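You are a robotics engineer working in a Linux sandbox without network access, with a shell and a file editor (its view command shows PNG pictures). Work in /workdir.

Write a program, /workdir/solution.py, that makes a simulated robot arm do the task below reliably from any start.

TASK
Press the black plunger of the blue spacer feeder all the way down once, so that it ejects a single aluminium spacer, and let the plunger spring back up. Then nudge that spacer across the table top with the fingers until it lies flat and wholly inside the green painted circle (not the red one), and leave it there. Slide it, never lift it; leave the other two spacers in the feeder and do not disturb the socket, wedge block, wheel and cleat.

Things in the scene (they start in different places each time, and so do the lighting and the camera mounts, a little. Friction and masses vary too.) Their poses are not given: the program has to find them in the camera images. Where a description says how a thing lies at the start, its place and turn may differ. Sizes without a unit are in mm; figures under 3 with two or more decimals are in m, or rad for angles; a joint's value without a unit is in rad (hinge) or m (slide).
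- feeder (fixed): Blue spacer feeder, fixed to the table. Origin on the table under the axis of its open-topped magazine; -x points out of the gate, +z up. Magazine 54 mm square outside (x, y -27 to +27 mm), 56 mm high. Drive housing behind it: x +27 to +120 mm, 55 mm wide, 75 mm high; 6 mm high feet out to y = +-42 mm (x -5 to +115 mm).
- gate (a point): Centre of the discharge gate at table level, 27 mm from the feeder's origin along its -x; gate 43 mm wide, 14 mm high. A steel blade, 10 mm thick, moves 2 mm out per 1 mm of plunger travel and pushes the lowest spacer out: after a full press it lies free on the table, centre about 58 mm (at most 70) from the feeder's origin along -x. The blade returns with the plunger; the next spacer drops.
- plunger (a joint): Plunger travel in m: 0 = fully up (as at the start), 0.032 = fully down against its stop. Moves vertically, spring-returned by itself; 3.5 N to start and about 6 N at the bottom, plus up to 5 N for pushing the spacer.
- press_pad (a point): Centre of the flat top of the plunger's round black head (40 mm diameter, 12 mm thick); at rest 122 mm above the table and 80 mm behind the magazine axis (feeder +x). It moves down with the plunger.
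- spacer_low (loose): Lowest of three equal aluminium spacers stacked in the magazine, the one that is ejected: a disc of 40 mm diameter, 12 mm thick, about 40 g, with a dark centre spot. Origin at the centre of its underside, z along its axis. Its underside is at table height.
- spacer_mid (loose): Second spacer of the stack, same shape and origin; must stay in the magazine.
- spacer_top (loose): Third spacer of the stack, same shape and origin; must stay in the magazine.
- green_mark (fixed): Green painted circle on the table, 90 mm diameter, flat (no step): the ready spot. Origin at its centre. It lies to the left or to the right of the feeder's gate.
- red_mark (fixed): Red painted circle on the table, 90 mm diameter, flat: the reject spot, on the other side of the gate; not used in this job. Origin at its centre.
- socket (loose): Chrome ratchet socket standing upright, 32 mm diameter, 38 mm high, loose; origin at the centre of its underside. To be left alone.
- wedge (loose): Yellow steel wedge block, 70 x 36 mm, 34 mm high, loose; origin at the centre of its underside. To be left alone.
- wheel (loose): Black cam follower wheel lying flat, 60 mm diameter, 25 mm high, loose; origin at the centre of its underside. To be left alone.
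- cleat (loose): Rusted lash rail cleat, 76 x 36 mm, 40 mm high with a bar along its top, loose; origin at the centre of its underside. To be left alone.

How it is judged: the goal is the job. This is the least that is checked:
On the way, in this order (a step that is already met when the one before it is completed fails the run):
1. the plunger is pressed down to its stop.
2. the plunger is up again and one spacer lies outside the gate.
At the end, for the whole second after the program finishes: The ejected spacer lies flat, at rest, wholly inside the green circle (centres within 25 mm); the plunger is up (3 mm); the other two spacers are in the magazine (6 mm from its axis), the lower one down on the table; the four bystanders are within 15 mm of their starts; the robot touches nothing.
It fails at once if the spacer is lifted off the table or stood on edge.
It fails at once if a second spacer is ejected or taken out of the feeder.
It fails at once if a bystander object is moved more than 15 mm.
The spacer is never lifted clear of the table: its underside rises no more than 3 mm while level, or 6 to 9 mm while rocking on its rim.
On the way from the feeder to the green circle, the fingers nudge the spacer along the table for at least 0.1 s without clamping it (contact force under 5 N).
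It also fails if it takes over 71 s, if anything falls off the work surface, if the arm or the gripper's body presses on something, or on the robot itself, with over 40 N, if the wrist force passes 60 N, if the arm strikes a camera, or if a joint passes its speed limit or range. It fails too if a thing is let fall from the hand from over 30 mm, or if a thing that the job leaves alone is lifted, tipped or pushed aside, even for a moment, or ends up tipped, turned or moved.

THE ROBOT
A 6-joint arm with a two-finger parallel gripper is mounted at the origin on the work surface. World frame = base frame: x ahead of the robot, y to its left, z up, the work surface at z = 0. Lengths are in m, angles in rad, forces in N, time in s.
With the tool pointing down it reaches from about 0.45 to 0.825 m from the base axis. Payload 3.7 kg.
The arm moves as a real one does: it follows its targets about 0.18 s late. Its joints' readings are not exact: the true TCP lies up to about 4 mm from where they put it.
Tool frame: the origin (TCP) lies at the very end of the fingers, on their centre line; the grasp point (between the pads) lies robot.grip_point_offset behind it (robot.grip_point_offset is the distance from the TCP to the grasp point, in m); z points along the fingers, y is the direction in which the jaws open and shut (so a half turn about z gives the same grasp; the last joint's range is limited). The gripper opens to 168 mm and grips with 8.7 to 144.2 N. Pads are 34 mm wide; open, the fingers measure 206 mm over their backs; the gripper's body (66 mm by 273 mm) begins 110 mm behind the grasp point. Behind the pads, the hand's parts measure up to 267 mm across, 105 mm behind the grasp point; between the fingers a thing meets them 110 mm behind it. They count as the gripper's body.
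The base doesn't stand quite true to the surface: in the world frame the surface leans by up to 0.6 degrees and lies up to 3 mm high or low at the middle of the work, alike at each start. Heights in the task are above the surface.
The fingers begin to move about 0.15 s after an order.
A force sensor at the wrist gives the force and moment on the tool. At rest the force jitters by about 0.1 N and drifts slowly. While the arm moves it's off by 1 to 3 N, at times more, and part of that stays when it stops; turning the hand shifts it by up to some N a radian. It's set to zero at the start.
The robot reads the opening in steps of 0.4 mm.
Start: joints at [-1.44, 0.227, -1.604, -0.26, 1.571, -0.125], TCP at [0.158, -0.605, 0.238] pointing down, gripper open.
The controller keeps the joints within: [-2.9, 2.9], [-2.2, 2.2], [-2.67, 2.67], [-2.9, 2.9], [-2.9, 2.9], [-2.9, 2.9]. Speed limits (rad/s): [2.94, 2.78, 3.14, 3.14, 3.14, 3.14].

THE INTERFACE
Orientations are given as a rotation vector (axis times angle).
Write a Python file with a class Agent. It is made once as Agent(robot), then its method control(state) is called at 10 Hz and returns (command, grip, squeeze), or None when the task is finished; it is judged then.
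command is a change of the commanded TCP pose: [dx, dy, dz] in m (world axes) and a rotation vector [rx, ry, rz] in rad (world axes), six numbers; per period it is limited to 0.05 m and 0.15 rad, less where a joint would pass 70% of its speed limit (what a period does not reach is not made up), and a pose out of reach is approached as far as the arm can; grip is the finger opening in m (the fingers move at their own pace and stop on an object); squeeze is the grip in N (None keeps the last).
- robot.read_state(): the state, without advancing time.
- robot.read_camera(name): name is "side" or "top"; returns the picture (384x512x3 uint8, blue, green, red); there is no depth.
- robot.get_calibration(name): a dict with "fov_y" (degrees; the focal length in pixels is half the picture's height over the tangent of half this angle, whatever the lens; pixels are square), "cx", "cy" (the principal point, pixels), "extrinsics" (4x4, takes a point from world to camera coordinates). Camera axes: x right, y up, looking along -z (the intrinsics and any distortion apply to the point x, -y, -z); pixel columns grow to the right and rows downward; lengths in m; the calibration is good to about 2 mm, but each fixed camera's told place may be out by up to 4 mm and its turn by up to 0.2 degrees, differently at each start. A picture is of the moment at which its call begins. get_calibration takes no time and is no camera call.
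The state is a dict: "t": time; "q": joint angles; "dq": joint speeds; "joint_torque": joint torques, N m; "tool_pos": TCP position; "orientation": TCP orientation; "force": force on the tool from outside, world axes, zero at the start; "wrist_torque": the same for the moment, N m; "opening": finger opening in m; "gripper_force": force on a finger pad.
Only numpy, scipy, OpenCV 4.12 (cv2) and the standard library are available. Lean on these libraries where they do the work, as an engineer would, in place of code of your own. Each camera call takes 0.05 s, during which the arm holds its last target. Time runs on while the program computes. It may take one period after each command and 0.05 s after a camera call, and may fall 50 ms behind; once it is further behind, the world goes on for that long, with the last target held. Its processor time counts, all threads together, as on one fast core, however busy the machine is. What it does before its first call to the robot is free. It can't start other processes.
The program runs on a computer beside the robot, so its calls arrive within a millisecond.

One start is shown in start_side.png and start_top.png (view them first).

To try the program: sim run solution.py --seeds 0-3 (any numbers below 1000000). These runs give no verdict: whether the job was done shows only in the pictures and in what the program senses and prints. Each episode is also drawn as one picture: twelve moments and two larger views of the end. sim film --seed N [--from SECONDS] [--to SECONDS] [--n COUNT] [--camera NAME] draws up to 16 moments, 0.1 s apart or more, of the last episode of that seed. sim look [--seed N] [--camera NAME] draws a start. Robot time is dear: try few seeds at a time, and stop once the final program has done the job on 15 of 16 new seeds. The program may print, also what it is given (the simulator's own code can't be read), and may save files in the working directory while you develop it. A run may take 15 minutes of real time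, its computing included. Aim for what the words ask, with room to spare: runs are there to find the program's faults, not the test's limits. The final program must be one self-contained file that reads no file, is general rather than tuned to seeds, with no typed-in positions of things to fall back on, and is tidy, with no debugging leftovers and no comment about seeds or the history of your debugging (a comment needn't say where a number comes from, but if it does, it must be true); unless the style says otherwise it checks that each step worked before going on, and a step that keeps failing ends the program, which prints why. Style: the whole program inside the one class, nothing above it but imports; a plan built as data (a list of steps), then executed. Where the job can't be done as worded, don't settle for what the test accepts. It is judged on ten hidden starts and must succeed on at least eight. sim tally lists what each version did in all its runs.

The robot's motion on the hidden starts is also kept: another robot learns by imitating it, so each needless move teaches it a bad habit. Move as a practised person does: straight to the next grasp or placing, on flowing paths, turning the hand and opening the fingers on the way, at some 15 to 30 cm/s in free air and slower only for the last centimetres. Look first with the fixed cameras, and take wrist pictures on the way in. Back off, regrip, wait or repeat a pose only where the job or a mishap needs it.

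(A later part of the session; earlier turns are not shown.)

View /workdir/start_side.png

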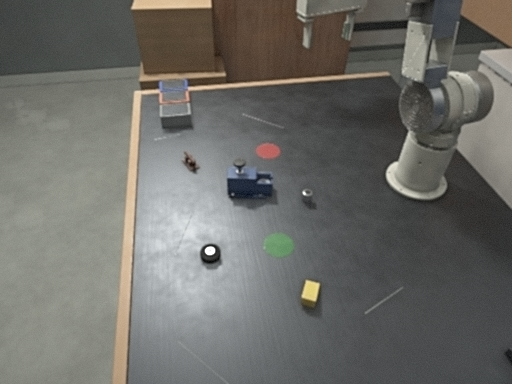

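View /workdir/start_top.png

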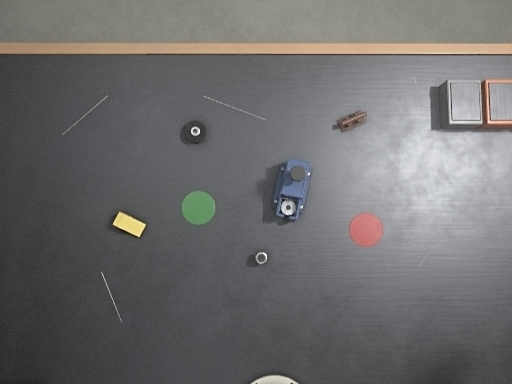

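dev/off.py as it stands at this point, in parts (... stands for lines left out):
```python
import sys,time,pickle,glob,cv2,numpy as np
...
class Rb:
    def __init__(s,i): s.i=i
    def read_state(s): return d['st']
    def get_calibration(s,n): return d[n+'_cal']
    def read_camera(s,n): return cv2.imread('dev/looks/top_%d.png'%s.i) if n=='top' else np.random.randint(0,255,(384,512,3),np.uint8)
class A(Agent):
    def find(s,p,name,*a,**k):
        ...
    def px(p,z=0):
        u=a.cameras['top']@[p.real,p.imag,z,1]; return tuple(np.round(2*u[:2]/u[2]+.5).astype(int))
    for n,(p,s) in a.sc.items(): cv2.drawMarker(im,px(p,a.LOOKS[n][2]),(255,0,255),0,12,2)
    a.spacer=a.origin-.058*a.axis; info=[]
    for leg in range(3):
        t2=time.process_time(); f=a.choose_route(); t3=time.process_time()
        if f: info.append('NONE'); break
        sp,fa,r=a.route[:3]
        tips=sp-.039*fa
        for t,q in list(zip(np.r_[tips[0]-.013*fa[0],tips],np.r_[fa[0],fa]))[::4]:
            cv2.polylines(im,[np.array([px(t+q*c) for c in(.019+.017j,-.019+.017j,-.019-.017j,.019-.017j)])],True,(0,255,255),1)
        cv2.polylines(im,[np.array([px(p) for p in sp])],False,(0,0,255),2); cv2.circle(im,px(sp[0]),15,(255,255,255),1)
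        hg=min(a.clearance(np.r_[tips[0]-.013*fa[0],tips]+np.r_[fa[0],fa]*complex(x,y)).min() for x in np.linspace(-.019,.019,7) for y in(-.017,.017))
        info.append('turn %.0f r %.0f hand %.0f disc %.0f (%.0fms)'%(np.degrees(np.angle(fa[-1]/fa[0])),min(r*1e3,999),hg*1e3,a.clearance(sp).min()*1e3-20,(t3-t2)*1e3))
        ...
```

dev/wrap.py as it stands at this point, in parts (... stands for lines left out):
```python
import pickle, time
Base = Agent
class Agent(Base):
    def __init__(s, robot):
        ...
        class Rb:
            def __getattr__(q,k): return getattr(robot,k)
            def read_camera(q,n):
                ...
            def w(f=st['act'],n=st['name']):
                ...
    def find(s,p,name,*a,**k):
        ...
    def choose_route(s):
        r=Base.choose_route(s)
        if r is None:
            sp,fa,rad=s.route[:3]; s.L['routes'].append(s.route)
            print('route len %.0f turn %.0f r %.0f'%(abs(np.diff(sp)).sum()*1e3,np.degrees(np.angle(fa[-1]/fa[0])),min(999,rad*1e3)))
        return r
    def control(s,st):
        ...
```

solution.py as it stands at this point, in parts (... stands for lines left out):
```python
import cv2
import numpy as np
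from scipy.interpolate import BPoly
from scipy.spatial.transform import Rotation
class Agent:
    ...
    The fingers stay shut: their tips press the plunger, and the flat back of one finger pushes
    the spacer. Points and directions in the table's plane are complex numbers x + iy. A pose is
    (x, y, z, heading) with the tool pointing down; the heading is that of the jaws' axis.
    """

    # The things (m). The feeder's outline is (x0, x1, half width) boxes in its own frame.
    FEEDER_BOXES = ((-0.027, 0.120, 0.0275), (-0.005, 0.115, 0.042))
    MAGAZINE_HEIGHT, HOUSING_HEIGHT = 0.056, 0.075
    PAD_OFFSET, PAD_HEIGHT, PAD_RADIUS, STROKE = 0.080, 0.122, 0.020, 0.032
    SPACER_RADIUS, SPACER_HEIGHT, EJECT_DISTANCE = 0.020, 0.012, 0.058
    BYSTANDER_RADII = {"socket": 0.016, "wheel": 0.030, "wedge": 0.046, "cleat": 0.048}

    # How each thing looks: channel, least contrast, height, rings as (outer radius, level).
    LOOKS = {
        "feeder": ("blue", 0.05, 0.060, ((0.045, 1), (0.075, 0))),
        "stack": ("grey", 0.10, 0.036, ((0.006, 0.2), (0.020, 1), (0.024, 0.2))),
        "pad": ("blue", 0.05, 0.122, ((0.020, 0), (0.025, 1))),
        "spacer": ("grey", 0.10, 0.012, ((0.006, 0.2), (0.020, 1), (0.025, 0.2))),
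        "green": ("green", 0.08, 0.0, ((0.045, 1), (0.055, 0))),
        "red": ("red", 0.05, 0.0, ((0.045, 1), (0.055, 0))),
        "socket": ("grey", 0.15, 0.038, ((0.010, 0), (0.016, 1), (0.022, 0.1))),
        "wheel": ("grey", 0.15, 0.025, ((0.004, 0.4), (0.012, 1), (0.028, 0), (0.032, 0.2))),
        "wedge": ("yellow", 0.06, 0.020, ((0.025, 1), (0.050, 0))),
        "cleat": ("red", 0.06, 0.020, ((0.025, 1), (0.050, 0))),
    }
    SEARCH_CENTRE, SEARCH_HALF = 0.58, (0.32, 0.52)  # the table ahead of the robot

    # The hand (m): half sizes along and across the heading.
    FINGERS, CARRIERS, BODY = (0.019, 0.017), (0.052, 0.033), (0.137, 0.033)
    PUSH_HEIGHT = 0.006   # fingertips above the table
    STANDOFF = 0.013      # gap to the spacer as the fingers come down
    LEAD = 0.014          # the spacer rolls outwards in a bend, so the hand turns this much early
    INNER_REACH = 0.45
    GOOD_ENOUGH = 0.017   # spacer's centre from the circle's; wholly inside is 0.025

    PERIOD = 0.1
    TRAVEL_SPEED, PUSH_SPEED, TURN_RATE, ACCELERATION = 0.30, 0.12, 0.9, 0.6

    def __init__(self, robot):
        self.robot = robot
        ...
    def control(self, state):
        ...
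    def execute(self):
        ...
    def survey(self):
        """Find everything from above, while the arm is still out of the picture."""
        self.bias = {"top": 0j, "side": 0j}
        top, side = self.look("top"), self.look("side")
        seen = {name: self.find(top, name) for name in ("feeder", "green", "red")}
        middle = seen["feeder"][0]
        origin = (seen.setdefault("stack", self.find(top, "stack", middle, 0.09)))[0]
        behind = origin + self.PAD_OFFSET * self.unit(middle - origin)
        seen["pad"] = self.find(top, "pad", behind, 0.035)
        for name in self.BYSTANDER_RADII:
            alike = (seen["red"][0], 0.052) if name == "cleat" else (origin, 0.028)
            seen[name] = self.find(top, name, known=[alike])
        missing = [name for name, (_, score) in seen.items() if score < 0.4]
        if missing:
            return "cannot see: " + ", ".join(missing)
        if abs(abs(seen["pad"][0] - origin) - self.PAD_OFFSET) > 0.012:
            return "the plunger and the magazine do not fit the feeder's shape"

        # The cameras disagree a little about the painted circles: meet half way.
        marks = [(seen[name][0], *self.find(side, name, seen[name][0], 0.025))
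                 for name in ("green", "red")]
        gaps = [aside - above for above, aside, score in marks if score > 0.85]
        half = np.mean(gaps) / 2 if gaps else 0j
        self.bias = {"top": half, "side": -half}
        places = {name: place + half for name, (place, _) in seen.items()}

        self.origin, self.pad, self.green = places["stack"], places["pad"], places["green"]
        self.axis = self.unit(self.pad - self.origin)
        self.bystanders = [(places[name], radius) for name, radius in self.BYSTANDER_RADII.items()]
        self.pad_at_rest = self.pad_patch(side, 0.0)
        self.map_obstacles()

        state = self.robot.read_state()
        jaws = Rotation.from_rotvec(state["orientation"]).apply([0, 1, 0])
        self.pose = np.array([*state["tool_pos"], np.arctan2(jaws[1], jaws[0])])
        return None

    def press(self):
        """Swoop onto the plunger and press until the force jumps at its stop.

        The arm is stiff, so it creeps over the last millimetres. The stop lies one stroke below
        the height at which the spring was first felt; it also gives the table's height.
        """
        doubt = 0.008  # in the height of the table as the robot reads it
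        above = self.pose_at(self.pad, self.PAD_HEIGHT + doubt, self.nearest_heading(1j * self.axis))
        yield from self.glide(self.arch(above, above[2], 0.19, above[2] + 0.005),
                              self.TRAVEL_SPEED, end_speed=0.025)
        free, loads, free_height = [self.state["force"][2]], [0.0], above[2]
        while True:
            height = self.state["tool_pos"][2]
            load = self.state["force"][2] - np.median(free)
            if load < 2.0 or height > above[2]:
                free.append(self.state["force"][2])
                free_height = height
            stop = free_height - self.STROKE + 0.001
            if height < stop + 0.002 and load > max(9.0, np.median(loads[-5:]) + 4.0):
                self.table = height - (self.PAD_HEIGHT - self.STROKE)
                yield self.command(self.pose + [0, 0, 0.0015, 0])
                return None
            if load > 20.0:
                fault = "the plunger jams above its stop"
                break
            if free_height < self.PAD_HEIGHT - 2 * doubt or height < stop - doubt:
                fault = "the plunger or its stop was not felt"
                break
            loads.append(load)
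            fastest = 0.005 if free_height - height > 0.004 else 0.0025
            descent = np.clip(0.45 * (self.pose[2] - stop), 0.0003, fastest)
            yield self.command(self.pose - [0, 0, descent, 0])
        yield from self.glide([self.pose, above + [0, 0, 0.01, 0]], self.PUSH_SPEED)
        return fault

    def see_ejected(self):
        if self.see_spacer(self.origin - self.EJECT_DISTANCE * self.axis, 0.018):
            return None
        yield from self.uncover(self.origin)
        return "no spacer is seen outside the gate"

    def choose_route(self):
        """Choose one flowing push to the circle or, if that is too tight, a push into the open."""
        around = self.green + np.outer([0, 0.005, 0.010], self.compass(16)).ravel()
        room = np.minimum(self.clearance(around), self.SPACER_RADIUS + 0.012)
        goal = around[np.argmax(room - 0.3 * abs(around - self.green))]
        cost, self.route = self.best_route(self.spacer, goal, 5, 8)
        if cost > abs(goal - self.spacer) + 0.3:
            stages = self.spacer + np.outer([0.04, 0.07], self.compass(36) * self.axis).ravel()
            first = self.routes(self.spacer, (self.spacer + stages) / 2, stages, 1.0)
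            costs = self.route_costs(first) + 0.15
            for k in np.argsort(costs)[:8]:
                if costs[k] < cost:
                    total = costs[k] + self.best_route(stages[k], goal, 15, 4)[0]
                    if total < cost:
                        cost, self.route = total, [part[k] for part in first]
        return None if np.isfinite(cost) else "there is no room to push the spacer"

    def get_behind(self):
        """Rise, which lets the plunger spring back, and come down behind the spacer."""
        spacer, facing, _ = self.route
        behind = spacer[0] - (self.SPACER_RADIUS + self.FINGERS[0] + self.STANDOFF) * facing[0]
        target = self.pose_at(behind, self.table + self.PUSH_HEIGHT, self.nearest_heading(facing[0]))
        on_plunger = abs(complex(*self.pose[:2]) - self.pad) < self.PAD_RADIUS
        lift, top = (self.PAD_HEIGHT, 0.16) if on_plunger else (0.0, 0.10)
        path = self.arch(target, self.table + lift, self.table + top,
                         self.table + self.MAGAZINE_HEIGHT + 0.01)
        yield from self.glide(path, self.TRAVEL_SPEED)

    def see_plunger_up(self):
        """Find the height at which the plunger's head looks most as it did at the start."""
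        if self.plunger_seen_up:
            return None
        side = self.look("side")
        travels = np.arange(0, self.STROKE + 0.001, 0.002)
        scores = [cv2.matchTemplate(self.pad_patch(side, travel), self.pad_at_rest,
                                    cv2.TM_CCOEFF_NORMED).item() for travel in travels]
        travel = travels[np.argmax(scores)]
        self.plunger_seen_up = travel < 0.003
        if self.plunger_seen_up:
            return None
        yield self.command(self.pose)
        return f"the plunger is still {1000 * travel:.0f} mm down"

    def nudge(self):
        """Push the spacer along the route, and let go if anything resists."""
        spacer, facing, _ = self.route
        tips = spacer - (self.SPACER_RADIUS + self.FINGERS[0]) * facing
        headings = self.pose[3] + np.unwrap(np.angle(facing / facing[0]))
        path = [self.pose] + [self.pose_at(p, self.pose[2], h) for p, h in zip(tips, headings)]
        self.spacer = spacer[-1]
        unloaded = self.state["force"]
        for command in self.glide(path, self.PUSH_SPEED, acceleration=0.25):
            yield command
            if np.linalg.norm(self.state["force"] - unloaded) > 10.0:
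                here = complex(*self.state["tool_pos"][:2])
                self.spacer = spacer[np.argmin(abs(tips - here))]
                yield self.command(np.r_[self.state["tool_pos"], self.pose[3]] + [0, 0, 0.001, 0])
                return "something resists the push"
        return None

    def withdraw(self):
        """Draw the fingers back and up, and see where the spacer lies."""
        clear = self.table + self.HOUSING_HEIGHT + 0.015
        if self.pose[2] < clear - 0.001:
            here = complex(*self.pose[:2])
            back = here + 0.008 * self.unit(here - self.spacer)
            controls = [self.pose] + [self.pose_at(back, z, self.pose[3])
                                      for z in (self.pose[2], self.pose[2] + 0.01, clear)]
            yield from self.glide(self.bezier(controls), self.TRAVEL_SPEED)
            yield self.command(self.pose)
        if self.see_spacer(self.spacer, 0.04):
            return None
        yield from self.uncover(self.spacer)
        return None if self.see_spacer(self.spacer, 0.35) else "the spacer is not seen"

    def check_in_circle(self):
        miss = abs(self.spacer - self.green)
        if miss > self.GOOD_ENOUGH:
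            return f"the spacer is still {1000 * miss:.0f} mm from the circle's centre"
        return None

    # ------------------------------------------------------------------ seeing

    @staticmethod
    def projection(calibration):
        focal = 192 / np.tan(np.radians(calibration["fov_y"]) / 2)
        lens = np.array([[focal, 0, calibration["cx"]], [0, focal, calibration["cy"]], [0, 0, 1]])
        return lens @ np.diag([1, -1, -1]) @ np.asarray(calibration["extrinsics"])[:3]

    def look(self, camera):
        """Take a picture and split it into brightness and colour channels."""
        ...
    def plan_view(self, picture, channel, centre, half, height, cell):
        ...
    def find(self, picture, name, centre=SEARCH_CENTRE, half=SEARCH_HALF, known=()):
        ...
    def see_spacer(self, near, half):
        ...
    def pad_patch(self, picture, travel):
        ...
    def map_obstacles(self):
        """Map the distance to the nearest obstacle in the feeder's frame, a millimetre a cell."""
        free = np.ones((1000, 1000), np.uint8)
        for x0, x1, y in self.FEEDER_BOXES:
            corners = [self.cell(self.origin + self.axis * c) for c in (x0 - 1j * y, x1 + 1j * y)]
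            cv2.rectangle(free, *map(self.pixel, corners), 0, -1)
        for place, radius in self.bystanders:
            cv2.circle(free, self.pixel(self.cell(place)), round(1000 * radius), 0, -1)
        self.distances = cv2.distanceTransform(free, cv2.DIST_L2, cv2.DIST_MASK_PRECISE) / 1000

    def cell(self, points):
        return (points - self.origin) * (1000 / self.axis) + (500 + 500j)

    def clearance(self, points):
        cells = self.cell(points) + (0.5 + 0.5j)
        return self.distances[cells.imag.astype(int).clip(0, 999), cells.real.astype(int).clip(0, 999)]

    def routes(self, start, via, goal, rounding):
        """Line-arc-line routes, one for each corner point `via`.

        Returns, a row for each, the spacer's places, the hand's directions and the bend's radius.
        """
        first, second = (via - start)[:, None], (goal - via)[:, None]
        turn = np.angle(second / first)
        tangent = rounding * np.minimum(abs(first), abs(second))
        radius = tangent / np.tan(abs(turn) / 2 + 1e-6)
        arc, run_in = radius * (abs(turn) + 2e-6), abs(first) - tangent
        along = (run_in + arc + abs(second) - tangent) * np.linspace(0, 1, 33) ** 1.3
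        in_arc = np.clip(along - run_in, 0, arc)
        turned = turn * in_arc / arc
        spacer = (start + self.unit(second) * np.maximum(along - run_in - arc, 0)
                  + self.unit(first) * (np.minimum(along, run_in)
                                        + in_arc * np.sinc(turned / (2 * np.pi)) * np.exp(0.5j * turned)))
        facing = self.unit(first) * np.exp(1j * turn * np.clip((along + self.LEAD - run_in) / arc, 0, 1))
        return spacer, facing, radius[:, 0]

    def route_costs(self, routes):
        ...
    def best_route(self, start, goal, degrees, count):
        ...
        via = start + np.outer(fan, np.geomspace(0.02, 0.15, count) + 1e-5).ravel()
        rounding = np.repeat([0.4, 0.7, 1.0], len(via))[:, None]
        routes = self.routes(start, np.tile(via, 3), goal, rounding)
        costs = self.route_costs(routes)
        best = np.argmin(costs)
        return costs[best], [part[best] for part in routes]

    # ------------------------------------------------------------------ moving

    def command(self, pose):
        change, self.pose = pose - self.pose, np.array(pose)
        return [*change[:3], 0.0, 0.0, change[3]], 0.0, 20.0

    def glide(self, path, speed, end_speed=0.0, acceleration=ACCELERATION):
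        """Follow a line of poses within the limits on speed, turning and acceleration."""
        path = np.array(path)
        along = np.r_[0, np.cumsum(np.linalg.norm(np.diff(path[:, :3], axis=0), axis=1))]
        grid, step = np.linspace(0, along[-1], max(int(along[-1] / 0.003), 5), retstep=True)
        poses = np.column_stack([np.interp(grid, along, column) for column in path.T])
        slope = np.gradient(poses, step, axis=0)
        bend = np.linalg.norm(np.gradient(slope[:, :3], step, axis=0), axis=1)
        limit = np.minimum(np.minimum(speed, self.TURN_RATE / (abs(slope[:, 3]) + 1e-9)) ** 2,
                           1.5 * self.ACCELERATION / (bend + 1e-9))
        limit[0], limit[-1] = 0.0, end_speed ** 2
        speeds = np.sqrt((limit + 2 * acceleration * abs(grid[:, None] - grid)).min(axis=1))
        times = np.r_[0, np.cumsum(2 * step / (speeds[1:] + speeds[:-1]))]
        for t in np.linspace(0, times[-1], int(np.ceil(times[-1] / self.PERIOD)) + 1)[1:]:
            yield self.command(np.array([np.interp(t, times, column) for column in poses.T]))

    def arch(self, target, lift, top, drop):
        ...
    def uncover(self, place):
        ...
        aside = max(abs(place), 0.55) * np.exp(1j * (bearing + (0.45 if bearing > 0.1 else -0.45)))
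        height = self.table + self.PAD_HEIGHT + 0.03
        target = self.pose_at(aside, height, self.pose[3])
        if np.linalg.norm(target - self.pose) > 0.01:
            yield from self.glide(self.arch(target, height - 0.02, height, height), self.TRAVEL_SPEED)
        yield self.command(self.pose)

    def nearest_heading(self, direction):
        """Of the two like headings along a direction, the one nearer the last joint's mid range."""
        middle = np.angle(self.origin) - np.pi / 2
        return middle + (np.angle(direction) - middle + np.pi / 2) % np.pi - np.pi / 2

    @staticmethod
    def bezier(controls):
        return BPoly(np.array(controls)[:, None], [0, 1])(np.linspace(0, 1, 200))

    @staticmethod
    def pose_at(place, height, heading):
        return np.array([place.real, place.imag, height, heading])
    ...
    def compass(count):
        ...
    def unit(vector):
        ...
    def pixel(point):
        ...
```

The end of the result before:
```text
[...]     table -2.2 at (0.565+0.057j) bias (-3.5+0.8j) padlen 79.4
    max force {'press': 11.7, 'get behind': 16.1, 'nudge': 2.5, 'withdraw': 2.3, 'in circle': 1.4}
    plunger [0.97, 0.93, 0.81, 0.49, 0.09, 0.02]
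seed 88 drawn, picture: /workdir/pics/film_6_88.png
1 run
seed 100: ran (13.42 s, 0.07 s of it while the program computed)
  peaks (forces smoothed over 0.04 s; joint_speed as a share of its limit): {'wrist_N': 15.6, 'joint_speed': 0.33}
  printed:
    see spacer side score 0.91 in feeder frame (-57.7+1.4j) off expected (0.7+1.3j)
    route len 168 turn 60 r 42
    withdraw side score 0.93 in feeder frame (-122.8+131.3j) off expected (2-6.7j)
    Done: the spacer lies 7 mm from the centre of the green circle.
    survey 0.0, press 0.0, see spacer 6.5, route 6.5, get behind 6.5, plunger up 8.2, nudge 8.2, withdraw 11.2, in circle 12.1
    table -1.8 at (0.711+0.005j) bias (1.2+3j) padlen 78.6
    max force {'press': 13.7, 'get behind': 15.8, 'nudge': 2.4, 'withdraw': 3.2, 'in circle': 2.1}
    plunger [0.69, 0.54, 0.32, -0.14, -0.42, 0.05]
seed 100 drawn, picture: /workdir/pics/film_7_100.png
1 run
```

```bash
cd /workdir; sim film --seed 21 --from 7.6 --to 12.6 --n 12 --camera side
```

```bash
cd /workdir; ls -t pics | head -3; python3 - <<'E'
import pickle,glob,numpy as np
L=pickle.load(open(sorted(glob.glob('dev/log_*'))[1],'rb'))
for c,t,p,f,q,_ in L['ticks']: print(c,'%.2f'%t,(p*1e3).round(1).tolist(),(q[:3]*1e3).round(1).tolist(),round(np.degrees(q[3])),f.round(1).tolist())
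E
```

```text
picture: /workdir/pics/part_2_21.png
```

```text
part_2_21.png
film_7_100.png
film_6_88.png
press 0.00 [158.1, -604.2, 237.6] [160.2, -602.0, 237.4] -165 [0.0, 0.0, 0.0]
press 0.27 [158.1, -604.2, 237.6] [166.4, -595.6, 236.8] -164 [-0.2, -0.3, -0.0]
press 0.37 [158.9, -603.1, 237.3] [176.7, -584.8, 235.9] -163 [-0.7, -0.9, -0.3]
press 0.47 [162.9, -598.9, 236.8] [191.3, -569.8, 234.6] -162 [-0.9, -1.6, -0.4]
press 0.57 [171.0, -590.8, 236.4] [209.9, -550.5, 232.8] -160 [-1.2, -1.5, 0.9]
press 0.67 [183.3, -578.5, 235.8] [230.7, -529.0, 230.7] -157 [-2.0, -0.1, 0.9]
press 0.77 [199.3, -562.3, 234.8] [251.4, -507.5, 228.6] -155 [0.0, -0.5, 0.4]
press 0.87 [218.4, -543.0, 233.3] [272.1, -486.0, 226.4] -153 [-0.8, 0.7, -0.9]
press 0.97 [238.8, -522.2, 231.7] [292.9, -464.5, 224.2] -150 [0.2, 0.0, 0.5]
press 1.07 [259.5, -500.9, 229.8] [313.6, -443.0, 221.9] -148 [0.4, 0.5, -0.9]
press 1.17 [280.2, -479.4, 227.7] [334.4, -421.5, 219.6] -146 [0.3, 1.0, -0.9]
press 1.27 [300.9, -457.9, 225.5] [355.1, -400.0, 217.1] -144 [0.5, 1.3, 0.6]
press 1.37 [321.6, -436.5, 223.1] [375.8, -378.5, 214.6] -141 [-0.1, -0.3, 0.0]
press 1.47 [342.3, -415.0, 220.8] [396.5, -357.1, 212.0] -139 [1.2, 2.9, -1.4]
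press 1.57 [363.0, -393.5, 218.3] [417.3, -335.6, 209.4] -137 [-1.5, -1.0, 1.2]
press 1.67 [383.6, -372.0, 215.9] [438.0, -314.1, 206.6] -134 [0.8, 0.2, -0.9]
press 1.77 [404.4, -350.6, 214.0] [458.7, -292.7, 203.8] -132 [-0.0, 1.2, 0.5]
press 1.87 [424.7, -328.8, 210.9] [479.4, -271.2, 200.8] -130 [1.8, 0.1, -1.5]
press 1.97 [445.0, -307.0, 207.4] [500.1, -249.8, 197.7] -128 [-0.1, -0.7, -1.6]
press 2.07 [465.6, -285.6, 204.6] [520.7, -228.4, 194.4] -125 [-0.5, -0.2, 0.7]
press 2.17 [486.2, -264.2, 201.6] [541.4, -206.9, 191.0] -123 [0.2, -0.4, 0.4]
press 2.27 [506.8, -242.8, 198.5] [562.0, -185.5, 187.4] -121 [-0.1, -1.3, 0.8]
press 2.37 [527.4, -221.3, 195.3] [582.7, -164.2, 183.5] -119 [-1.0, 1.7, 1.7]
press 2.47 [548.0, -199.9, 191.8] [603.3, -142.8, 179.4] -116 [-0.2, 0.5, 0.9]
press 2.57 [568.6, -178.5, 188.2] [623.8, -121.5, 174.9] -114 [-1.4, -0.6, 1.2]
press 2.67 [589.1, -157.2, 184.3] [644.3, -100.3, 169.9] -112 [-0.5, 1.1, -0.1]
press 2.77 [609.7, -135.8, 180.1] [664.7, -79.1, 164.1] -109 [-1.3, 1.9, -1.6]
press 2.87 [630.6, -114.7, 175.8] [683.8, -59.3, 157.6] -107 [0.3, 0.3, -1.6]
press 2.97 [651.1, -93.5, 170.6] [698.7, -43.9, 150.8] -106 [-1.0, -0.1, -1.3]
press 3.07 [670.6, -73.0, 164.4] [708.9, -33.3, 143.6] -105 [-1.0, 2.3, -1.0]
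press 3.17 [687.3, -54.9, 157.2] [713.4, -28.7, 135.5] -104 [1.7, 1.5, 0.0]
press 3.27 [699.7, -40.8, 149.3] [713.5, -28.6, 130.0] -104 [1.9, 2.0, -0.4]
press 3.37 [707.3, -32.1, 141.2] [713.5, -28.6, 127.5] -104 [1.0, 1.4, -0.5]
press 3.47 [710.6, -29.2, 134.5] [713.5, -28.6, 125.0] -104 [0.1, 2.1, -0.7]
press 3.57 [712.2, -29.3, 131.1] [713.5, -28.6, 122.5] -104 [-0.2, 0.8, -0.4]
press 3.67 [713.9, -29.5, 129.9] [713.5, -28.6, 120.0] -104 [-0.4, 0.2, 0.5]
press 3.77 [714.3, -29.6, 127.5] [713.5, -28.6, 117.5] -104 [-0.0, 0.5, 0.5]
press 3.87 [713.9, -29.5, 123.9] [713.5, -28.6, 115.0] -104 [-0.6, 0.1, -0.5]
press 3.97 [713.7, -29.5, 120.7] [713.5, -28.6, 112.5] -104 [-0.2, 0.6, 0.8]
press 4.07 [713.8, -29.5, 118.2] [713.5, -28.6, 110.0] -104 [-1.9, 0.3, 3.4]
press 4.17 [713.8, -29.5, 115.6] [713.5, -28.6, 105.0] -104 [-1.7, -0.2, 4.1]
press 4.27 [713.8, -29.5, 113.0] [713.5, -28.6, 100.0] -104 [-2.2, -0.1, 4.6]
press 4.37 [713.8, -29.5, 109.2] [713.5, -28.6, 95.3] -104 [-2.2, 0.4, 5.6]
press 4.47 [713.8, -29.5, 104.4] [713.5, -28.6, 92.8] -104 [-1.1, -1.3, 5.0]
press 4.57 [713.8, -29.5, 99.6] [713.5, -28.6, 91.4] -104 [0.4, -1.3, 5.3]
press 4.67 [713.7, -29.5, 95.9] [713.5, -28.6, 90.6] -104 [1.6, -1.2, 4.7]
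press 4.77 [713.7, -29.5, 93.8] [713.5, -28.6, 90.2] -104 [2.5, -2.2, 4.8]
press 4.87 [713.7, -29.5, 92.6] [713.5, -28.6, 89.9] -104 [2.3, -2.4, 5.1]
press 4.97 [713.7, -29.5, 92.0] [713.5, -28.6, 89.6] -104 [2.2, -2.4, 5.3]
press 5.07 [713.7, -29.5, 91.5] [713.5, -28.6, 89.3] -104 [1.8, -2.7, 5.2]
press 5.17 [713.8, -29.5, 91.2] [713.5, -28.6, 89.0] -104 [1.7, -2.8, 5.3]
press 5.27 [713.8, -29.5, 90.9] [713.5, -28.6, 88.7] -104 [1.6, -2.4, 5.5]
press 5.37 [713.8, -29.5, 90.6] [713.5, -28.6, 88.4] -104 [1.6, -2.7, 5.6]
press 5.47 [713.8, -29.5, 90.3] [713.5, -28.6, 88.1] -104 [1.5, -2.6, 5.6]
press 5.57 [713.8, -29.5, 90.0] [713.5, -28.6, 87.8] -104 [1.5, -2.4, 5.5]
press 5.67 [713.8, -29.5, 89.7] [713.5, -28.6, 87.5] -104 [1.6, -2.4, 5.4]
press 5.77 [713.8, -29.5, 89.4] [713.5, -28.6, 87.2] -104 [1.7, -2.8, 5.3]
press 5.87 [713.8, -29.5, 89.1] [713.5, -28.6, 86.9] -104 [1.4, -3.0, 5.4]
press 5.97 [713.8, -29.5, 88.8] [713.5, -28.6, 86.6] -104 [1.0, -3.3, 5.3]
press 6.07 [713.8, -29.5, 88.5] [713.5, -28.6, 86.3] -104 [0.9, -3.1, 5.6]
press 6.17 [713.8, -29.5, 88.4] [713.5, -28.6, 87.8] -104 [-2.6, -2.2, 10.5]
get behind 6.27 [713.9, -29.5, 88.3] [713.5, -28.6, 90.6] -104 [-4.2, -2.2, 11.9]
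get behind 6.42 [713.8, -29.5, 88.4] [713.5, -28.6, 98.7] -104 [0.7, -2.8, 9.7]
get behind 6.52 [712.9, -29.2, 88.9] [713.5, -28.6, 112.1] -104 [3.9, -1.4, 3.4]
get behind 6.62 [712.0, -28.8, 93.0] [712.4, -28.7, 125.5] -104 [1.1, 0.0, -0.8]
get behind 6.72 [712.0, -28.7, 103.2] [704.0, -29.7, 135.1] -104 [-1.1, 0.2, 1.0]
get behind 6.82 [712.1, -28.7, 117.0] [687.3, -31.7, 141.8] -104 [2.2, 0.2, 1.3]
get behind 6.92 [708.5, -28.8, 129.5] [663.9, -34.3, 144.1] -104 [1.7, 1.5, 0.2]
get behind 7.02 [696.7, -30.0, 137.7] [636.3, -37.5, 140.6] -103 [2.7, 2.0, 0.6]
get behind 7.12 [677.9, -32.2, 142.4] [609.9, -40.6, 130.6] -103 [1.1, 1.6, -0.1]
get behind 7.22 [654.7, -35.2, 143.6] [589.4, -42.9, 115.0] -103 [-0.1, 2.7, 1.6]
get behind 7.32 [629.9, -38.5, 139.3] [576.3, -44.4, 95.4] -102 [1.0, -0.2, 0.2]
get behind 7.42 [607.7, -41.4, 128.9] [570.4, -45.1, 71.9] -102 [-1.1, -0.3, 1.9]
get behind 7.52 [590.8, -43.6, 112.8] [570.0, -45.2, 47.6] -102 [-1.2, 0.0, 1.4]
get behind 7.62 [580.6, -45.0, 92.8] [570.0, -45.2, 28.7] -102 [-2.9, 0.5, 2.1]
get behind 7.72 [575.6, -45.4, 69.5] [570.0, -45.2, 15.2] -102 [-0.6, 0.1, -0.0]
get behind 7.82 [572.5, -45.2, 46.3] [570.0, -45.2, 7.2] -102 [-1.3, 1.0, -1.6]
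get behind 7.92 [570.8, -44.9, 27.9] [570.0, -45.2, 4.4] -102 [0.7, 1.2, -0.9]
nudge 8.02 [570.0, -44.8, 15.8] [570.4, -43.3, 4.4] -102 [-0.2, -0.1, -1.2]
nudge 8.17 [570.2, -45.0, 8.0] [571.1, -40.3, 4.4] -102 [0.6, 1.0, -0.8]
nudge 8.27 [571.0, -44.9, 7.4] [572.4, -34.4, 4.4] -102 [0.2, 0.0, -0.0]
nudge 8.37 [571.2, -42.9, 7.0] [574.2, -26.1, 4.4] -102 [0.0, -1.0, 0.0]
nudge 8.47 [571.8, -38.4, 6.3] [576.6, -15.4, 4.4] -102 [-0.7, -1.2, 0.1]
nudge 8.57 [573.7, -31.4, 6.2] [579.1, -3.8, 4.4] -102 [0.9, -0.5, -0.0]
nudge 8.67 [575.6, -22.1, 5.8] [581.6, 7.7, 4.4] -102 [-0.1, -0.8, -1.0]
nudge 8.77 [577.9, -11.2, 5.5] [584.2, 19.3, 4.4] -102 [-0.1, 0.2, -0.9]
nudge 8.87 [580.3, 0.2, 5.4] [586.7, 30.9, 4.4] -102 [-0.5, 0.2, -0.8]
nudge 8.97 [582.8, 11.7, 5.3] [589.2, 42.2, 4.4] -102 [0.1, -0.3, -0.1]
nudge 9.07 [585.3, 23.1, 5.3] [593.0, 50.8, 4.4] -100 [0.0, -0.7, 0.4]
nudge 9.17 [587.8, 34.3, 5.3] [597.6, 56.2, 4.4] -95 [0.4, 1.5, 0.3]
nudge 9.27 [591.0, 44.1, 5.3] [602.1, 60.6, 4.4] -90 [-0.6, 1.0, 1.0]
nudge 9.37 [595.0, 51.6, 5.3] [606.3, 65.6, 4.4] -85 [-1.0, 1.5, -0.2]
nudge 9.47 [599.3, 57.1, 5.3] [610.4, 70.6, 4.4] -79 [0.2, 0.5, 1.0]
nudge 9.57 [603.6, 62.0, 5.2] [613.8, 76.2, 4.4] -74 [0.5, 0.4, 0.1]
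nudge 9.67 [607.7, 66.9, 5.2] [616.9, 82.0, 4.4] -69 [0.3, 0.5, 1.0]
nudge 9.77 [611.5, 72.2, 5.1] [619.4, 88.0, 4.4] -64 [-0.4, 0.3, 0.8]
nudge 9.87 [614.8, 77.8, 5.1] [621.3, 94.2, 4.4] -59 [-0.0, 0.5, -1.1]
nudge 9.97 [617.6, 83.6, 5.1] [622.8, 100.6, 4.4] -54 [0.9, -1.5, -1.1]
nudge 10.07 [619.9, 89.7, 5.1] [623.5, 107.1, 4.4] -49 [0.4, 1.3, -0.7]
nudge 10.17 [621.7, 96.0, 5.1] [623.9, 113.6, 4.4] -44 [-0.2, -1.8, 0.5]
nudge 10.27 [622.9, 102.4, 5.1] [623.4, 120.1, 4.4] -39 [-1.0, -1.2, 0.7]
nudge 10.37 [623.6, 108.9, 5.1] [622.7, 126.6, 4.4] -34 [-0.1, 0.5, 0.6]
nudge 10.47 [623.6, 115.4, 5.1] [621.0, 132.9, 4.4] -29 [-0.8, -0.2, 0.1]
nudge 10.57 [623.1, 121.9, 5.1] [619.1, 139.3, 4.4] -23 [-0.0, 0.1, -0.9]
nudge 10.67 [622.0, 128.3, 5.1] [615.8, 145.5, 4.4] -18 [0.1, 0.4, 0.4]
nudge 10.77 [620.6, 134.7, 5.0] [611.1, 151.5, 4.4] -14 [-0.4, -0.2, 1.3]
nudge 10.87 [617.9, 141.0, 4.5] [601.4, 155.1, 4.4] -14 [1.0, 0.7, -0.5]
nudge 10.97 [613.8, 147.0, 4.2] [590.0, 158.0, 4.4] -14 [-0.5, -0.5, 0.5]
nudge 11.07 [606.7, 151.9, 4.0] [578.5, 160.9, 4.4] -14 [0.3, 0.1, -0.1]
nudge 11.17 [596.7, 155.5, 4.3] [567.0, 163.8, 4.4] -14 [0.0, -1.1, -0.6]
nudge 11.27 [586.1, 158.6, 4.8] [555.5, 166.6, 4.4] -14 [0.2, -0.8, -0.6]
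nudge 11.37 [574.9, 161.5, 5.1] [544.9, 169.3, 4.4] -14 [0.6, 0.2, -0.4]
nudge 11.47 [563.6, 164.4, 5.1] [536.7, 171.4, 4.4] -14 [-1.3, 0.9, -0.9]
nudge 11.57 [552.7, 167.2, 5.1] [530.8, 172.8, 4.4] -14 [-1.0, 0.4, -0.1]
nudge 11.67 [543.3, 169.6, 5.3] [527.8, 173.6, 4.4] -14 [-0.7, 0.0, -1.1]
nudge 11.77 [536.0, 171.4, 5.4] [526.0, 174.0, 4.4] -14 [-0.9, -0.2, 0.2]
withdraw 11.87 [531.1, 172.6, 5.4] [528.7, 173.4, 5.1] -14 [-1.2, -0.2, 0.1]
withdraw 11.97 [528.3, 173.1, 5.3] [531.9, 172.5, 12.1] -14 [-1.3, -0.1, 0.6]
withdraw 12.07 [527.9, 173.2, 5.7] [533.2, 172.2, 25.6] -14 [-0.6, -0.3, 0.1]
withdraw 12.17 [528.3, 172.7, 8.1] [533.6, 172.1, 44.7] -14 [-1.0, 0.1, -2.1]
withdraw 12.27 [530.2, 172.1, 17.2] [533.7, 172.1, 63.8] -14 [-1.2, -0.2, -1.6]
withdraw 12.37 [531.9, 171.8, 32.7] [533.7, 172.1, 77.4] -14 [-0.7, -0.7, -1.1]
withdraw 12.47 [533.7, 172.0, 51.7] [533.7, 172.1, 85.4] -14 [-0.9, -0.3, 0.2]
withdraw 12.57 [535.1, 172.2, 69.2] [533.7, 172.1, 88.4] -14 [0.4, 0.3, 1.4]
withdraw 12.67 [535.5, 172.3, 81.5] [533.7, 172.1, 88.4] -14 [-1.7, -0.1, 1.7]
in circle 12.77 [535.2, 172.2, 87.5] [533.7, 172.1, 88.4] -14 [-0.0, 0.4, 1.7]
```

View /workdir/pics/part_2_21.png

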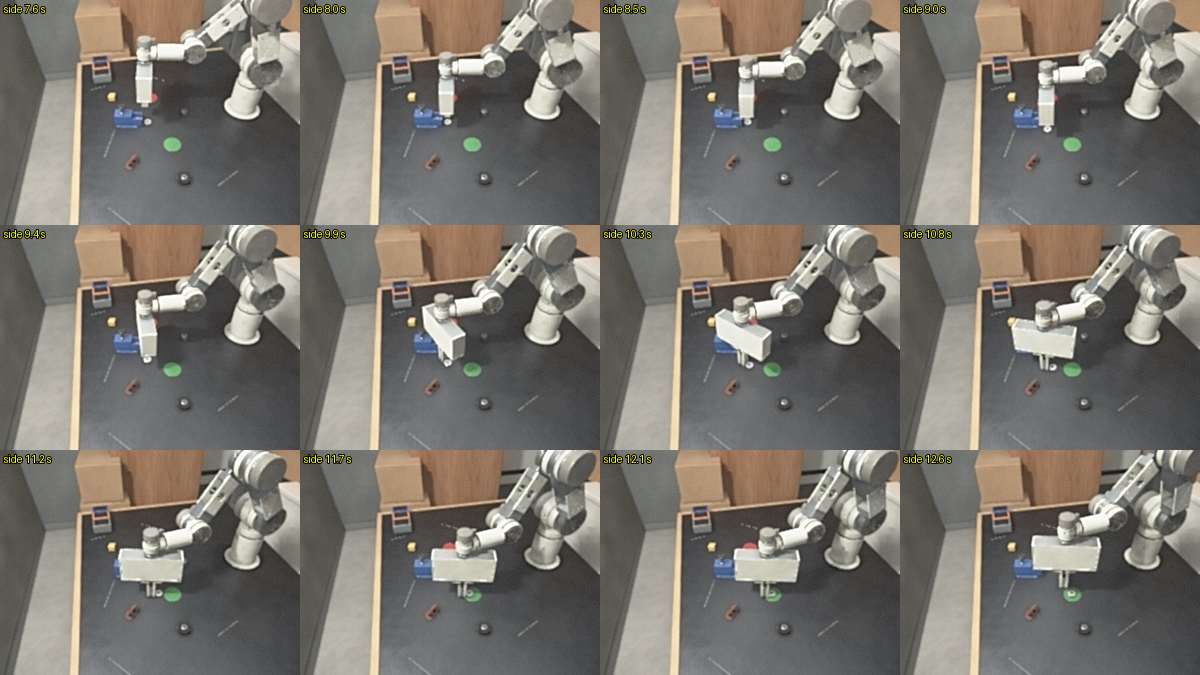

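```bash
cd /workdir; python3 - <<'E'
import pickle,glob,numpy as np
T=[t for f in glob.glob('dev/log_*') for t in pickle.load(open(f,'rb'))['ticks']]
p=np.array([t[2] for t in T]); q=np.array([t[5] for t in T])
u=p[:,0]*np.cos(q[:,0])+p[:,1]*np.sin(q[:,0]); v=-p[:,0]*np.sin(q[:,0])+p[:,1]*np.cos(q[:,0]); print(v.mean(),v.std())
a=q[:,1]; b=q[:,1]-q[:,2]; o=np.ones_like(a); z=0*a
A=np.r_[np.c_[np.sin(a),np.sin(b),o,z],np.c_[np.cos(a),np.cos(b),z,o]]; x,res,*_=np.linalg.lstsq(A,np.r_[u,p[:,2]]); print(x,np.sqrt(res/len(A)))
L1,L2,d,h=x
for r in (.36,.38,.39,.40,.42,.45):
  for zz in (.005,.05,.1,.15):
    w=np.sqrt(r*r-v.mean()**2)-d; D=np.hypot(w,zz-h); q3=-np.arccos((D*D-L1*L1-L2*L2)/(2*L1*L2)); q2=np.arctan2(w,zz-h)-np.arccos((D*D+L1*L1-L2*L2)/(2*L1*D))
    print(r,zz,round(q2,2),round(q3,2),round(np.pi/2-q2+q3,2),end=' | ')
  print()
E
cat > dev/p2.py <<'E'
import sys,pickle,glob
E
cat solution.py > dev/cur.py; cat >> dev/cur.py <<'E'

import pickle,time
Base=Agent
class Agent(Base):
    def control(s,st):
        s.survey(); f=lambda p:np.round((p-s.origin)/s.axis*1e3)
        print('origin',np.round(s.origin,3),'spacer r',round(abs(s.origin-.058*s.axis),3),'green',f(s.green),'socket',f(s.bystanders[0][0]),abs(s.bystanders[0][0]))
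        pickle.dump({k:getattr(s,k) for k in('origin','axis','pad','green','bystanders')},open('/workdir/dev/lay_%d.pkl'%int(time.time()*1000),'wb'))
E
for s in 11 29 65 75 113; do sim run dev/cur.py --seeds $s | grep -A1 printed | tail -1; done
```

```text
0.0780108276414981 0.00013769114175045288
[ 0.3339523   0.32587438  0.23050758 -0.00296036] [0.0006513]
0.36 0.005 0.18 -2.77 -1.39 | 0.36 0.05 -0.15 -2.74 -1.02 | 0.36 0.1 -0.41 -2.66 -0.67 | 0.36 0.15 -0.56 -2.54 -0.41 | 
0.38 0.005 0.22 -2.71 -1.35 | 0.38 0.05 -0.08 -2.68 -1.03 | 0.38 0.1 -0.32 -2.61 -0.72 | 0.38 0.15 -0.47 -2.5 -0.46 | 
0.39 0.005 0.23 -2.68 -1.34 | 0.39 0.05 -0.04 -2.65 -1.04 | 0.39 0.1 -0.27 -2.58 -0.74 | 0.39 0.15 -0.42 -2.48 -0.48 | 
0.4 0.005 0.25 -2.65 -1.32 | 0.4 0.05 -0.01 -2.62 -1.04 | 0.4 0.1 -0.23 -2.55 -0.75 | 0.4 0.15 -0.38 -2.45 -0.5 | 
0.42 0.005 0.28 -2.58 -1.29 | 0.42 0.05 0.05 -2.56 -1.04 | 0.42 0.1 -0.16 -2.5 -0.77 | 0.42 0.15 -0.3 -2.4 -0.54 | 
0.45 0.005 0.33 -2.49 -1.24 | 0.45 0.05 0.13 -2.46 -1.02 | 0.45 0.1 -0.05 -2.41 -0.79 | 0.45 0.15 -0.19 -2.33 -0.57 | 
    origin (0.461-0.084j) spacer r 0.411 green (75-78j) socket (-92+1j) 0.3771937068669094
    origin (0.462+0.005j) spacer r 0.405 green (47+196j) socket (-91+16j) 0.37576289814855324
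    origin (0.468-0.049j) spacer r 0.413 green (9+251j) socket (-56+68j) 0.42538600852637354
    origin (0.494-0.043j) spacer r 0.439 green (11-136j) socket (-77+33j) 0.4141023363855847
    origin (0.505-0.082j) spacer r 0.456 green (57+288j) socket (-73+42j) 0.43158279188355037
```

```bash
cd /workdir; (for s in $(seq 120 359); do f=$(sim look --seed $s --camera top | sed 's/picture: //'); mv $f dev/looks/top_$s.png; done) > /dev/null 2>&1 &
cd /workdir; python3 - <<'E'
s=open('solution.py').read()
def rep(a,b):
    global s
    assert s.count(a)==1,a
    s=s.replace(a,b)
def between(a,b,new):
    global s
    i=s.index(a); j=s.index(b,i); s=s[:i]+new+s[j:]
rep("    INNER_REACH = 0.45\n","""    EASY_REACH, UPRIGHT_REACH, LEAST_REACH = 0.45, 0.405, 0.345  # from the base's axis
    HAND_LENGTH = 0.35    # from the fingertips to the wrist's pivot
""")
rep("np.clip(0.45 * (self.pose[2] - stop), 0.0003, fastest)","np.clip(0.45 * (self.pose[2] - stop), 0.0005, fastest)")
between("    def choose_route(self):","    def see_plunger_up",'''    def choose_route(self):
        """Choose one flowing push to the circle or, if that is too tight, a move into the open."""
        self.map_obstacles()
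        around = self.green + np.outer([0, 0.005, 0.010], self.compass(16)).ravel()
        room = np.minimum(self.clearance(around), self.SPACER_RADIUS + 0.012)
        goal = around[np.argmax(room - 0.3 * abs(around - self.green))]
        self.route = self.best_push(self.spacer, goal, 5, 8)
        cost = self.route["cost"]
        if cost > abs(goal - self.spacer) + 0.4:
            stages = self.spacer + np.outer([0.045, 0.075], self.compass(24) * self.axis).ravel()
            lines = self.curves(self.spacer, (self.spacer + stages) / 2, stages, 1.0)
            for on_top, price in ((False, 0.25), (True, 0.5)):
                first = self.rate(*lines, on_top)
                for k in np.argsort(first["cost"])[:8]:
                    total = price + first["cost"][k]
                    if total < cost:
                        total += self.best_push(stages[k], goal, 10, 5)["cost"]
                    if total < cost:
                        cost, self.route = total, {key: part[k] for key, part in first.items()}
        return None if np.isfinite(cost) else "there is no room to move the spacer safely"

    def get_behind(self):
        """Rise, which lets the plunger spring back, and come down at the start of the route."""
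        height = self.SPACER_HEIGHT + 0.004 if self.route["on top"] else self.PUSH_HEIGHT
        target = self.pose_at(self.route["tips"][0], self.table + height,
                              self.nearest_heading(self.route["facing"]))
        on_plunger = abs(complex(*self.pose[:2]) - self.pad) < self.PAD_RADIUS
        lift, top = (self.PAD_HEIGHT, 0.155) if on_plunger else (0.0, 0.11)
        path = self.arch(target, self.table + lift, self.table + top, self.table + self.SAFE_HEIGHT)
        yield from self.glide(path, self.TRAVEL_SPEED)

''')
between("    def nudge(self):","    def withdraw",'''    def nudge(self):
        """Move the spacer along the route, and let go if anything resists."""
        tips, facing = self.route["tips"], self.route["facing"]
        headings = self.pose[3] + np.unwrap(np.angle(facing / facing[0]))
        path = [self.pose_at(place, self.pose[2], heading) for place, heading in zip(tips, headings)]
        if self.route["on top"]:
            fault = yield from self.slide_under_tips(path[-1])
        else:
            fault = yield from self.push(path)
        self.spacer = self.route["spacer"][np.argmin(abs(tips - complex(*self.pose[:2])))]
        return fault

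    def push(self, path):
        unloaded = self.state["force"]
        for command in self.glide(path, self.PUSH_SPEED, acceleration=0.25):
            yield command
            if np.linalg.norm(self.state["force"] - unloaded) > 10.0:
                yield self.command(np.r_[self.state["tool_pos"], self.pose[3]] + [0, 0, 0.001, 0])
                return "something resists the push"
        yield self.command(self.pose)
        return None

    def slide_under_tips(self, end):
        """Rest the fingertips lightly on a boxed-in spacer and draw it along the table."""
        for _ in range(3):
            yield self.command(self.pose)
        unloaded, touched = self.state["force"][2], False
        while (left := np.linalg.norm(end[:2] - self.pose[:2])) > 1e-4:
            load = self.state["force"][2] - unloaded
            print("drag", round(load, 1), self.state["force"].round(1), (self.state["tool_pos"] * 1e3).round(2), round(self.pose[2] * 1e3, 2))
            touched = touched or load > 1.0
            if load > 20.0 or self.pose[2] < self.table + self.PUSH_HEIGHT:
                return "the fingertips do not rest on the spacer"
            sideways = (end[:2] - self.pose[:2]) * min(0.002 / left, 1.0) * touched
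            down = 0.00002 * (3.0 - load) if touched else 0.0003
            yield self.command(self.pose + [*sideways, -down, 0])
        yield self.command(self.pose)
        return None

''')
between("        clear = self.table + self.HOUSING","        if self.see_spacer(self.spacer, 0.04)",'''        if self.pose[2] < self.table + self.SAFE_HEIGHT - 0.001:
            back = complex(*self.pose[:2]) - 0.008 * self.route["facing"][-1] * (not self.route["on top"])
            heights = (self.pose[2] + 0.002, self.pose[2] + 0.01, self.table + self.SAFE_HEIGHT)
            controls = [self.pose] + [self.pose_at(back, z, self.pose[3]) for z in heights]
            yield from self.glide(self.bezier(controls), self.TRAVEL_SPEED)
            yield self.command(self.pose)
''')
rep("    MAGAZINE_HEIGHT, HOUSING_HEIGHT = 0.056, 0.075\n","")
rep("    STANDOFF =","    SAFE_HEIGHT = 0.090   # above everything but the plunger\n    STANDOFF =")
rep("        self.map_obstacles()\n\n        state","\n        state")
rep("self.nearest_heading(1j * self.axis))","self.nearest_heading([1j * self.axis]))")
rep('''        for place, radius in self.bystanders:
            cv2.circle(free''','''        for place, radius in self.bystanders:
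            overlap = radius + self.SPACER_RADIUS - abs(place - self.spacer)
            place += max(overlap, 0) * self.unit(place - self.spacer)  # shoved by the ejection
            cv2.circle(free''')
between("    def routes(self","    # ------------------------------------------------------------------ moving",'''    def curves(self, start, via, goal, rounding):
        """Line-arc-line curves, one for each corner point `via`.

        Returns, a row for each, the spacer's places, the hand's directions and the bend's radius.
        """
        first, second = (via - start)[:, None], (goal - via)[:, None]
        turn = np.angle(second / first)
        tangent = rounding * np.minimum(abs(first), abs(second))
        radius = tangent / np.tan(abs(turn) / 2 + 1e-6)
        arc, run_in = radius * (abs(turn) + 2e-6), abs(first) - tangent
        along = (run_in + arc + abs(second) - tangent) * np.linspace(0, 1, 48) ** 1.3
        in_arc = np.clip(along - run_in, 0, arc)
        turned = turn * in_arc / arc
        chord = in_arc * np.sinc(turned / (2 * np.pi)) * np.exp(0.5j * turned)
        spacer = (start + self.unit(first) * (np.minimum(along, run_in) + chord)
                  + self.unit(second) * np.maximum(along - run_in - arc, 0))
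        steered = turn * np.clip((along + self.LEAD - run_in) / arc, 0, 1)
        return spacer, self.unit(first) * np.exp(1j * steered), radius[:, 0]

    def finger_gaps(self, tips, facing):
        """The least clearance of the fingers' left and right sides along each route."""
        x, y = self.FINGERS
        return [np.min([self.clearance(tips + complex(along, side) * facing).min(axis=1)
                        for along, side in ((x, edge), (0, edge), (-x, edge), (-x, edge / 3))], axis=0)
                for edge in (y, -y)]

    def rate(self, spacer, facing, radius, on_top=False):
        """Fit the hand to curves and price them: length, bends and close passes; unsafe is inf."""
        spacer, facing = np.c_[spacer[:, 0], spacer], np.c_[facing[:, 0], facing]
        along = np.cumsum(abs(np.diff(spacer, prepend=spacer[:, :1])), axis=1)
        turn = abs(np.angle(facing[:, -1] / facing[:, 0]))
        spacer_gap = self.clearance(spacer) - self.SPACER_RADIUS
        spacer_gap += np.maximum(0.003 - spacer_gap[:, :1], 0)  # it may start out touching
        spacer_risk = np.exp(-spacer_gap / (0.002 + 0.02 * along))[:, 5:].max(axis=1)

        tips = spacer.copy()
        if not on_top:
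            tips -= (self.SPACER_RADIUS + self.FINGERS[0]) * facing
            tips[:, 0] -= self.STANDOFF * facing[:, 0]
        # Where one side is tight, the fingers meet the spacer a little off centre.
        left, right = self.finger_gaps(tips, facing)
        wanted = np.clip(0.012 - np.minimum(left, right), 0, 0.006)
        shift = np.clip((left - right) / 2, -wanted, wanted)
        tips += 1j * shift[:, None] * facing
        reach = abs(tips).min(axis=1)
        hand_gap = np.minimum(*self.finger_gaps(tips, facing)) - 0.03 * self.lean(reach)

        # The gripper's body clears the plunger by little, and the fingers' carriers do not.
        pad = (self.pad - tips) / facing
        body_gap, carrier_gap = (
            np.hypot(np.maximum(abs(pad.real) - x, 0), np.maximum(abs(pad.imag) - y, 0)).min(axis=1)
            - self.PAD_RADIUS for x, y in (self.BODY, self.CARRIERS))
        hand_gap = np.minimum(hand_gap, np.where(self.lean(reach) > 0, body_gap, carrier_gap))

        cost = (along[:, -1] + turn * (0.05 + 0.001 / radius) + 8 * abs(shift)
                + np.maximum(self.EASY_REACH - reach, 0) + 0.05 * (body_gap < 0.008)
                + 0.3 * spacer_risk + np.exp(-hand_gap / 0.005))
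        safe = ((hand_gap > 0.005) & (spacer_risk < 1) & (radius > 0.02) & (turn < 2.0)
                & (reach > (self.UPRIGHT_REACH - 0.005 if on_top else self.LEAST_REACH)))
        return {"cost": np.where(safe, cost, np.inf), "spacer": spacer, "tips": tips,
                "facing": facing, "on top": np.full(len(cost), on_top)}

    def best_push(self, start, goal, degrees, count):
        """The cheapest push whose corner lies on a fan of rays around the straight line."""
        fan = self.unit(goal - start) * np.exp(1j * np.radians(np.arange(-90, 91, degrees)))
        via = start + np.outer(fan, np.geomspace(0.02, 0.15, count) + 1e-5).ravel()
        rounding = np.repeat([0.4, 0.7, 1.0], len(via))[:, None]
        routes = self.rate(*self.curves(start, np.tile(via, 3), goal, rounding))
        best = np.argmin(routes["cost"])
        return {key: part[best] for key, part in routes.items()}

''')
between("    def command(self","    def glide",'''    def command(self, pose):
        shift = pose[:3] - self.pose[:3]
        turn = self.orientation(pose) * self.orientation(self.pose).inv()
        self.pose = np.array(pose)
        return [*shift, *turn.as_rotvec()], 0.0, 20.0

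    def lean(self, reach):
        """Close to its base, the arm reaches a place only if the hand's top leans outwards."""
        return np.maximum(self.UPRIGHT_REACH - reach, 0) / self.HAND_LENGTH

    def orientation(self, pose):
        reach = np.hypot(pose[0], pose[1])
        leaning = Rotation.from_rotvec(self.lean(reach) / reach * np.array([-pose[1], pose[0], 0]))
        return leaning * Rotation.from_euler("z", pose[3])

''')
between("    def nearest_heading","    @staticmethod\n    def bezier",'''    def nearest_heading(self, facing):
        """Of the two like headings at a route's start, the one that keeps the last joint central."""
        middle = np.angle(self.origin) - np.pi / 2 - np.angle(facing[-1] / facing[0]) / 2
        return middle + (np.angle(facing[0]) - middle + np.pi / 2) % np.pi - np.pi / 2

''')
open('solution.py','w').write(s)
o=open('dev/off.py').read()
o=o.replace("sp,fa,r=a.route[:3]\n        tips=sp-.039*fa","sp,fa,tips=(a.route[k] for k in('spacer','facing','tips')); r=abs(tips).min()")
o=o.replace("np.r_[tips[0]-.013*fa[0],tips]","tips").replace("np.r_[fa[0],fa]","fa").replace("'turn %.0f r %.0f","('DRAG ' if a.route['on top'] else '')+'turn %.0f reach %.0f")
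open('dev/off.py','w').write(o)
w=open('dev/wrap.py').read()
w=w.replace("sp,fa,rad=s.route[:3];","sp,fa,rad=s.route['spacer'],s.route['facing'],abs(s.route['tips']).min();").replace("turn %.0f r %.0f'%(","turn %.0f reach %.0f top %d handgap %.0f'%(").replace("min(999,rad*1e3)))","rad*1e3,s.route['on top'],1e3*min(s.finger_gaps(s.route['tips'][None],fa[None]))[0]))")
open('dev/wrap.py','w').write(w)
E
wait; python3 dev/off.py 0 360 > dev/off.txt; awk '/NONE|\||hand [0-8] |\[|cannot|fit/' dev/off.txt
```

```text
11 130ms turn 114 reach 411 hand 5 disc 1 (78ms)
24 129ms turn -11 reach 522 hand 8 disc 11 (38ms)
29 104ms turn -52 reach 405 hand 5 disc -1 (35ms)
35 100ms turn 0 reach 540 hand 14 disc 11 (66ms) | turn 4 reach 555 hand 19 disc 36 (27ms)
55 137ms turn 0 reach 581 hand 14 disc 11 (85ms) | turn -0 reach 611 hand 37 disc 34 (38ms)
65 127ms DRAG turn -0 reach 422 hand 14 disc 11 (92ms) | turn -73 reach 379 hand 18 disc 12 (40ms)
75 129ms DRAG turn -0 reach 415 hand 5 disc 2 (56ms) | turn 0 reach 367 hand 22 disc 24 (37ms)
79 129ms turn 89 reach 447 hand 7 disc 2 (64ms)
88 131ms turn -73 reach 422 hand 7 disc 11 (72ms)
93 128ms turn 18 reach 532 hand 8 disc 11 (38ms)
113 110ms DRAG turn -0 reach 418 hand 11 disc 7 (81ms) | turn -70 reach 370 hand 25 disc 14 (34ms)
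122 92ms turn -24 reach 558 hand 7 disc 11 (28ms)
132 121ms turn -4 reach 401 hand 8 disc 0 (28ms)
141 87ms turn 28 reach 521 hand 7 disc 11 (27ms)
150 85ms turn 20 reach 431 hand 8 disc 4 (27ms)
157 98ms turn 39 reach 389 hand 6 disc 4 (97ms)
163 97ms turn -0 reach 573 hand 14 disc 11 (55ms) | turn 0 reach 618 hand 38 disc 35 (26ms)
175 95ms NONE
185 86ms turn -14 reach 565 hand 7 disc 11 (25ms)
186 84ms turn -29 reach 457 hand 7 disc 2 (26ms)
197 the plunger and the magazine do not fit the feeder's shape
199 88ms turn 30 reach 598 hand 6 disc 11 (26ms)
208 93ms turn -8 reach 526 hand 6 disc 3 (70ms)
212 117ms NONE
213 89ms DRAG turn 0 reach 431 hand 14 disc 11 (67ms) | turn 11 reach 412 hand 22 disc 15 (29ms)
242 86ms turn -0 reach 580 hand 14 disc 11 (57ms) | turn 0 reach 605 hand 37 disc 34 (25ms)
247 108ms turn 0 reach 457 hand 14 disc 11 (111ms) | turn 65 reach 418 hand 12 disc 10 (30ms)
266 113ms turn 56 reach 442 hand 7 disc 0 (29ms)
267 99ms turn -0 reach 496 hand 6 disc 11 (44ms) | turn 18 reach 442 hand 23 disc 12 (28ms)
285 120ms turn 66 reach 454 hand 8 disc 0 (35ms)
286 107ms DRAG turn -0 reach 434 hand 14 disc 11 (89ms) | turn -67 reach 372 hand 18 disc 10 (35ms)
295 96ms turn -42 reach 412 hand 5 disc -1 (53ms)
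301 100ms DRAG turn 0 reach 432 hand 11 disc 11 (85ms) | turn -95 reach 348 hand 21 disc 7 (31ms)
322 105ms turn -0 reach 574 hand 14 disc 11 (76ms) | turn -5 reach 544 hand 20 disc 15 (34ms)
331 98ms turn -26 reach 566 hand 7 disc 11 (30ms)
337 99ms turn -0 reach 562 hand 14 disc 11 (82ms) | turn -8 reach 569 hand 22 disc 36 (34ms)
354 89ms turn -22 reach 524 hand 6 disc 11 (27ms)
355 93ms NONE
['feeder', 'green', 'red', 'stack', 'pad', 'socket', 'wheel', 'wedge', 'cleat']
[0.58 0.88 0.82 0.63 0.67 0.64 0.63 0.52 0.46] [66, 153, 168, 235, 215, 217, 15, 262, 44]
socket [(217, 0.64), (99, 0.68), (329, 0.69), (279, 0.71), (201, 0.71), (168, 0.71)]
wheel [(15, 0.63), (73, 0.65), (256, 0.66), (149, 0.67), (39, 0.68), (294, 0.69)]
wedge [(262, 0.52), (204, 0.62), (216, 0.64), (118, 0.64), (43, 0.64), (8, 0.64)]
cleat [(44, 0.46), (199, 0.48), (332, 0.48), (226, 0.49), (318, 0.51), (42, 0.52)]
```

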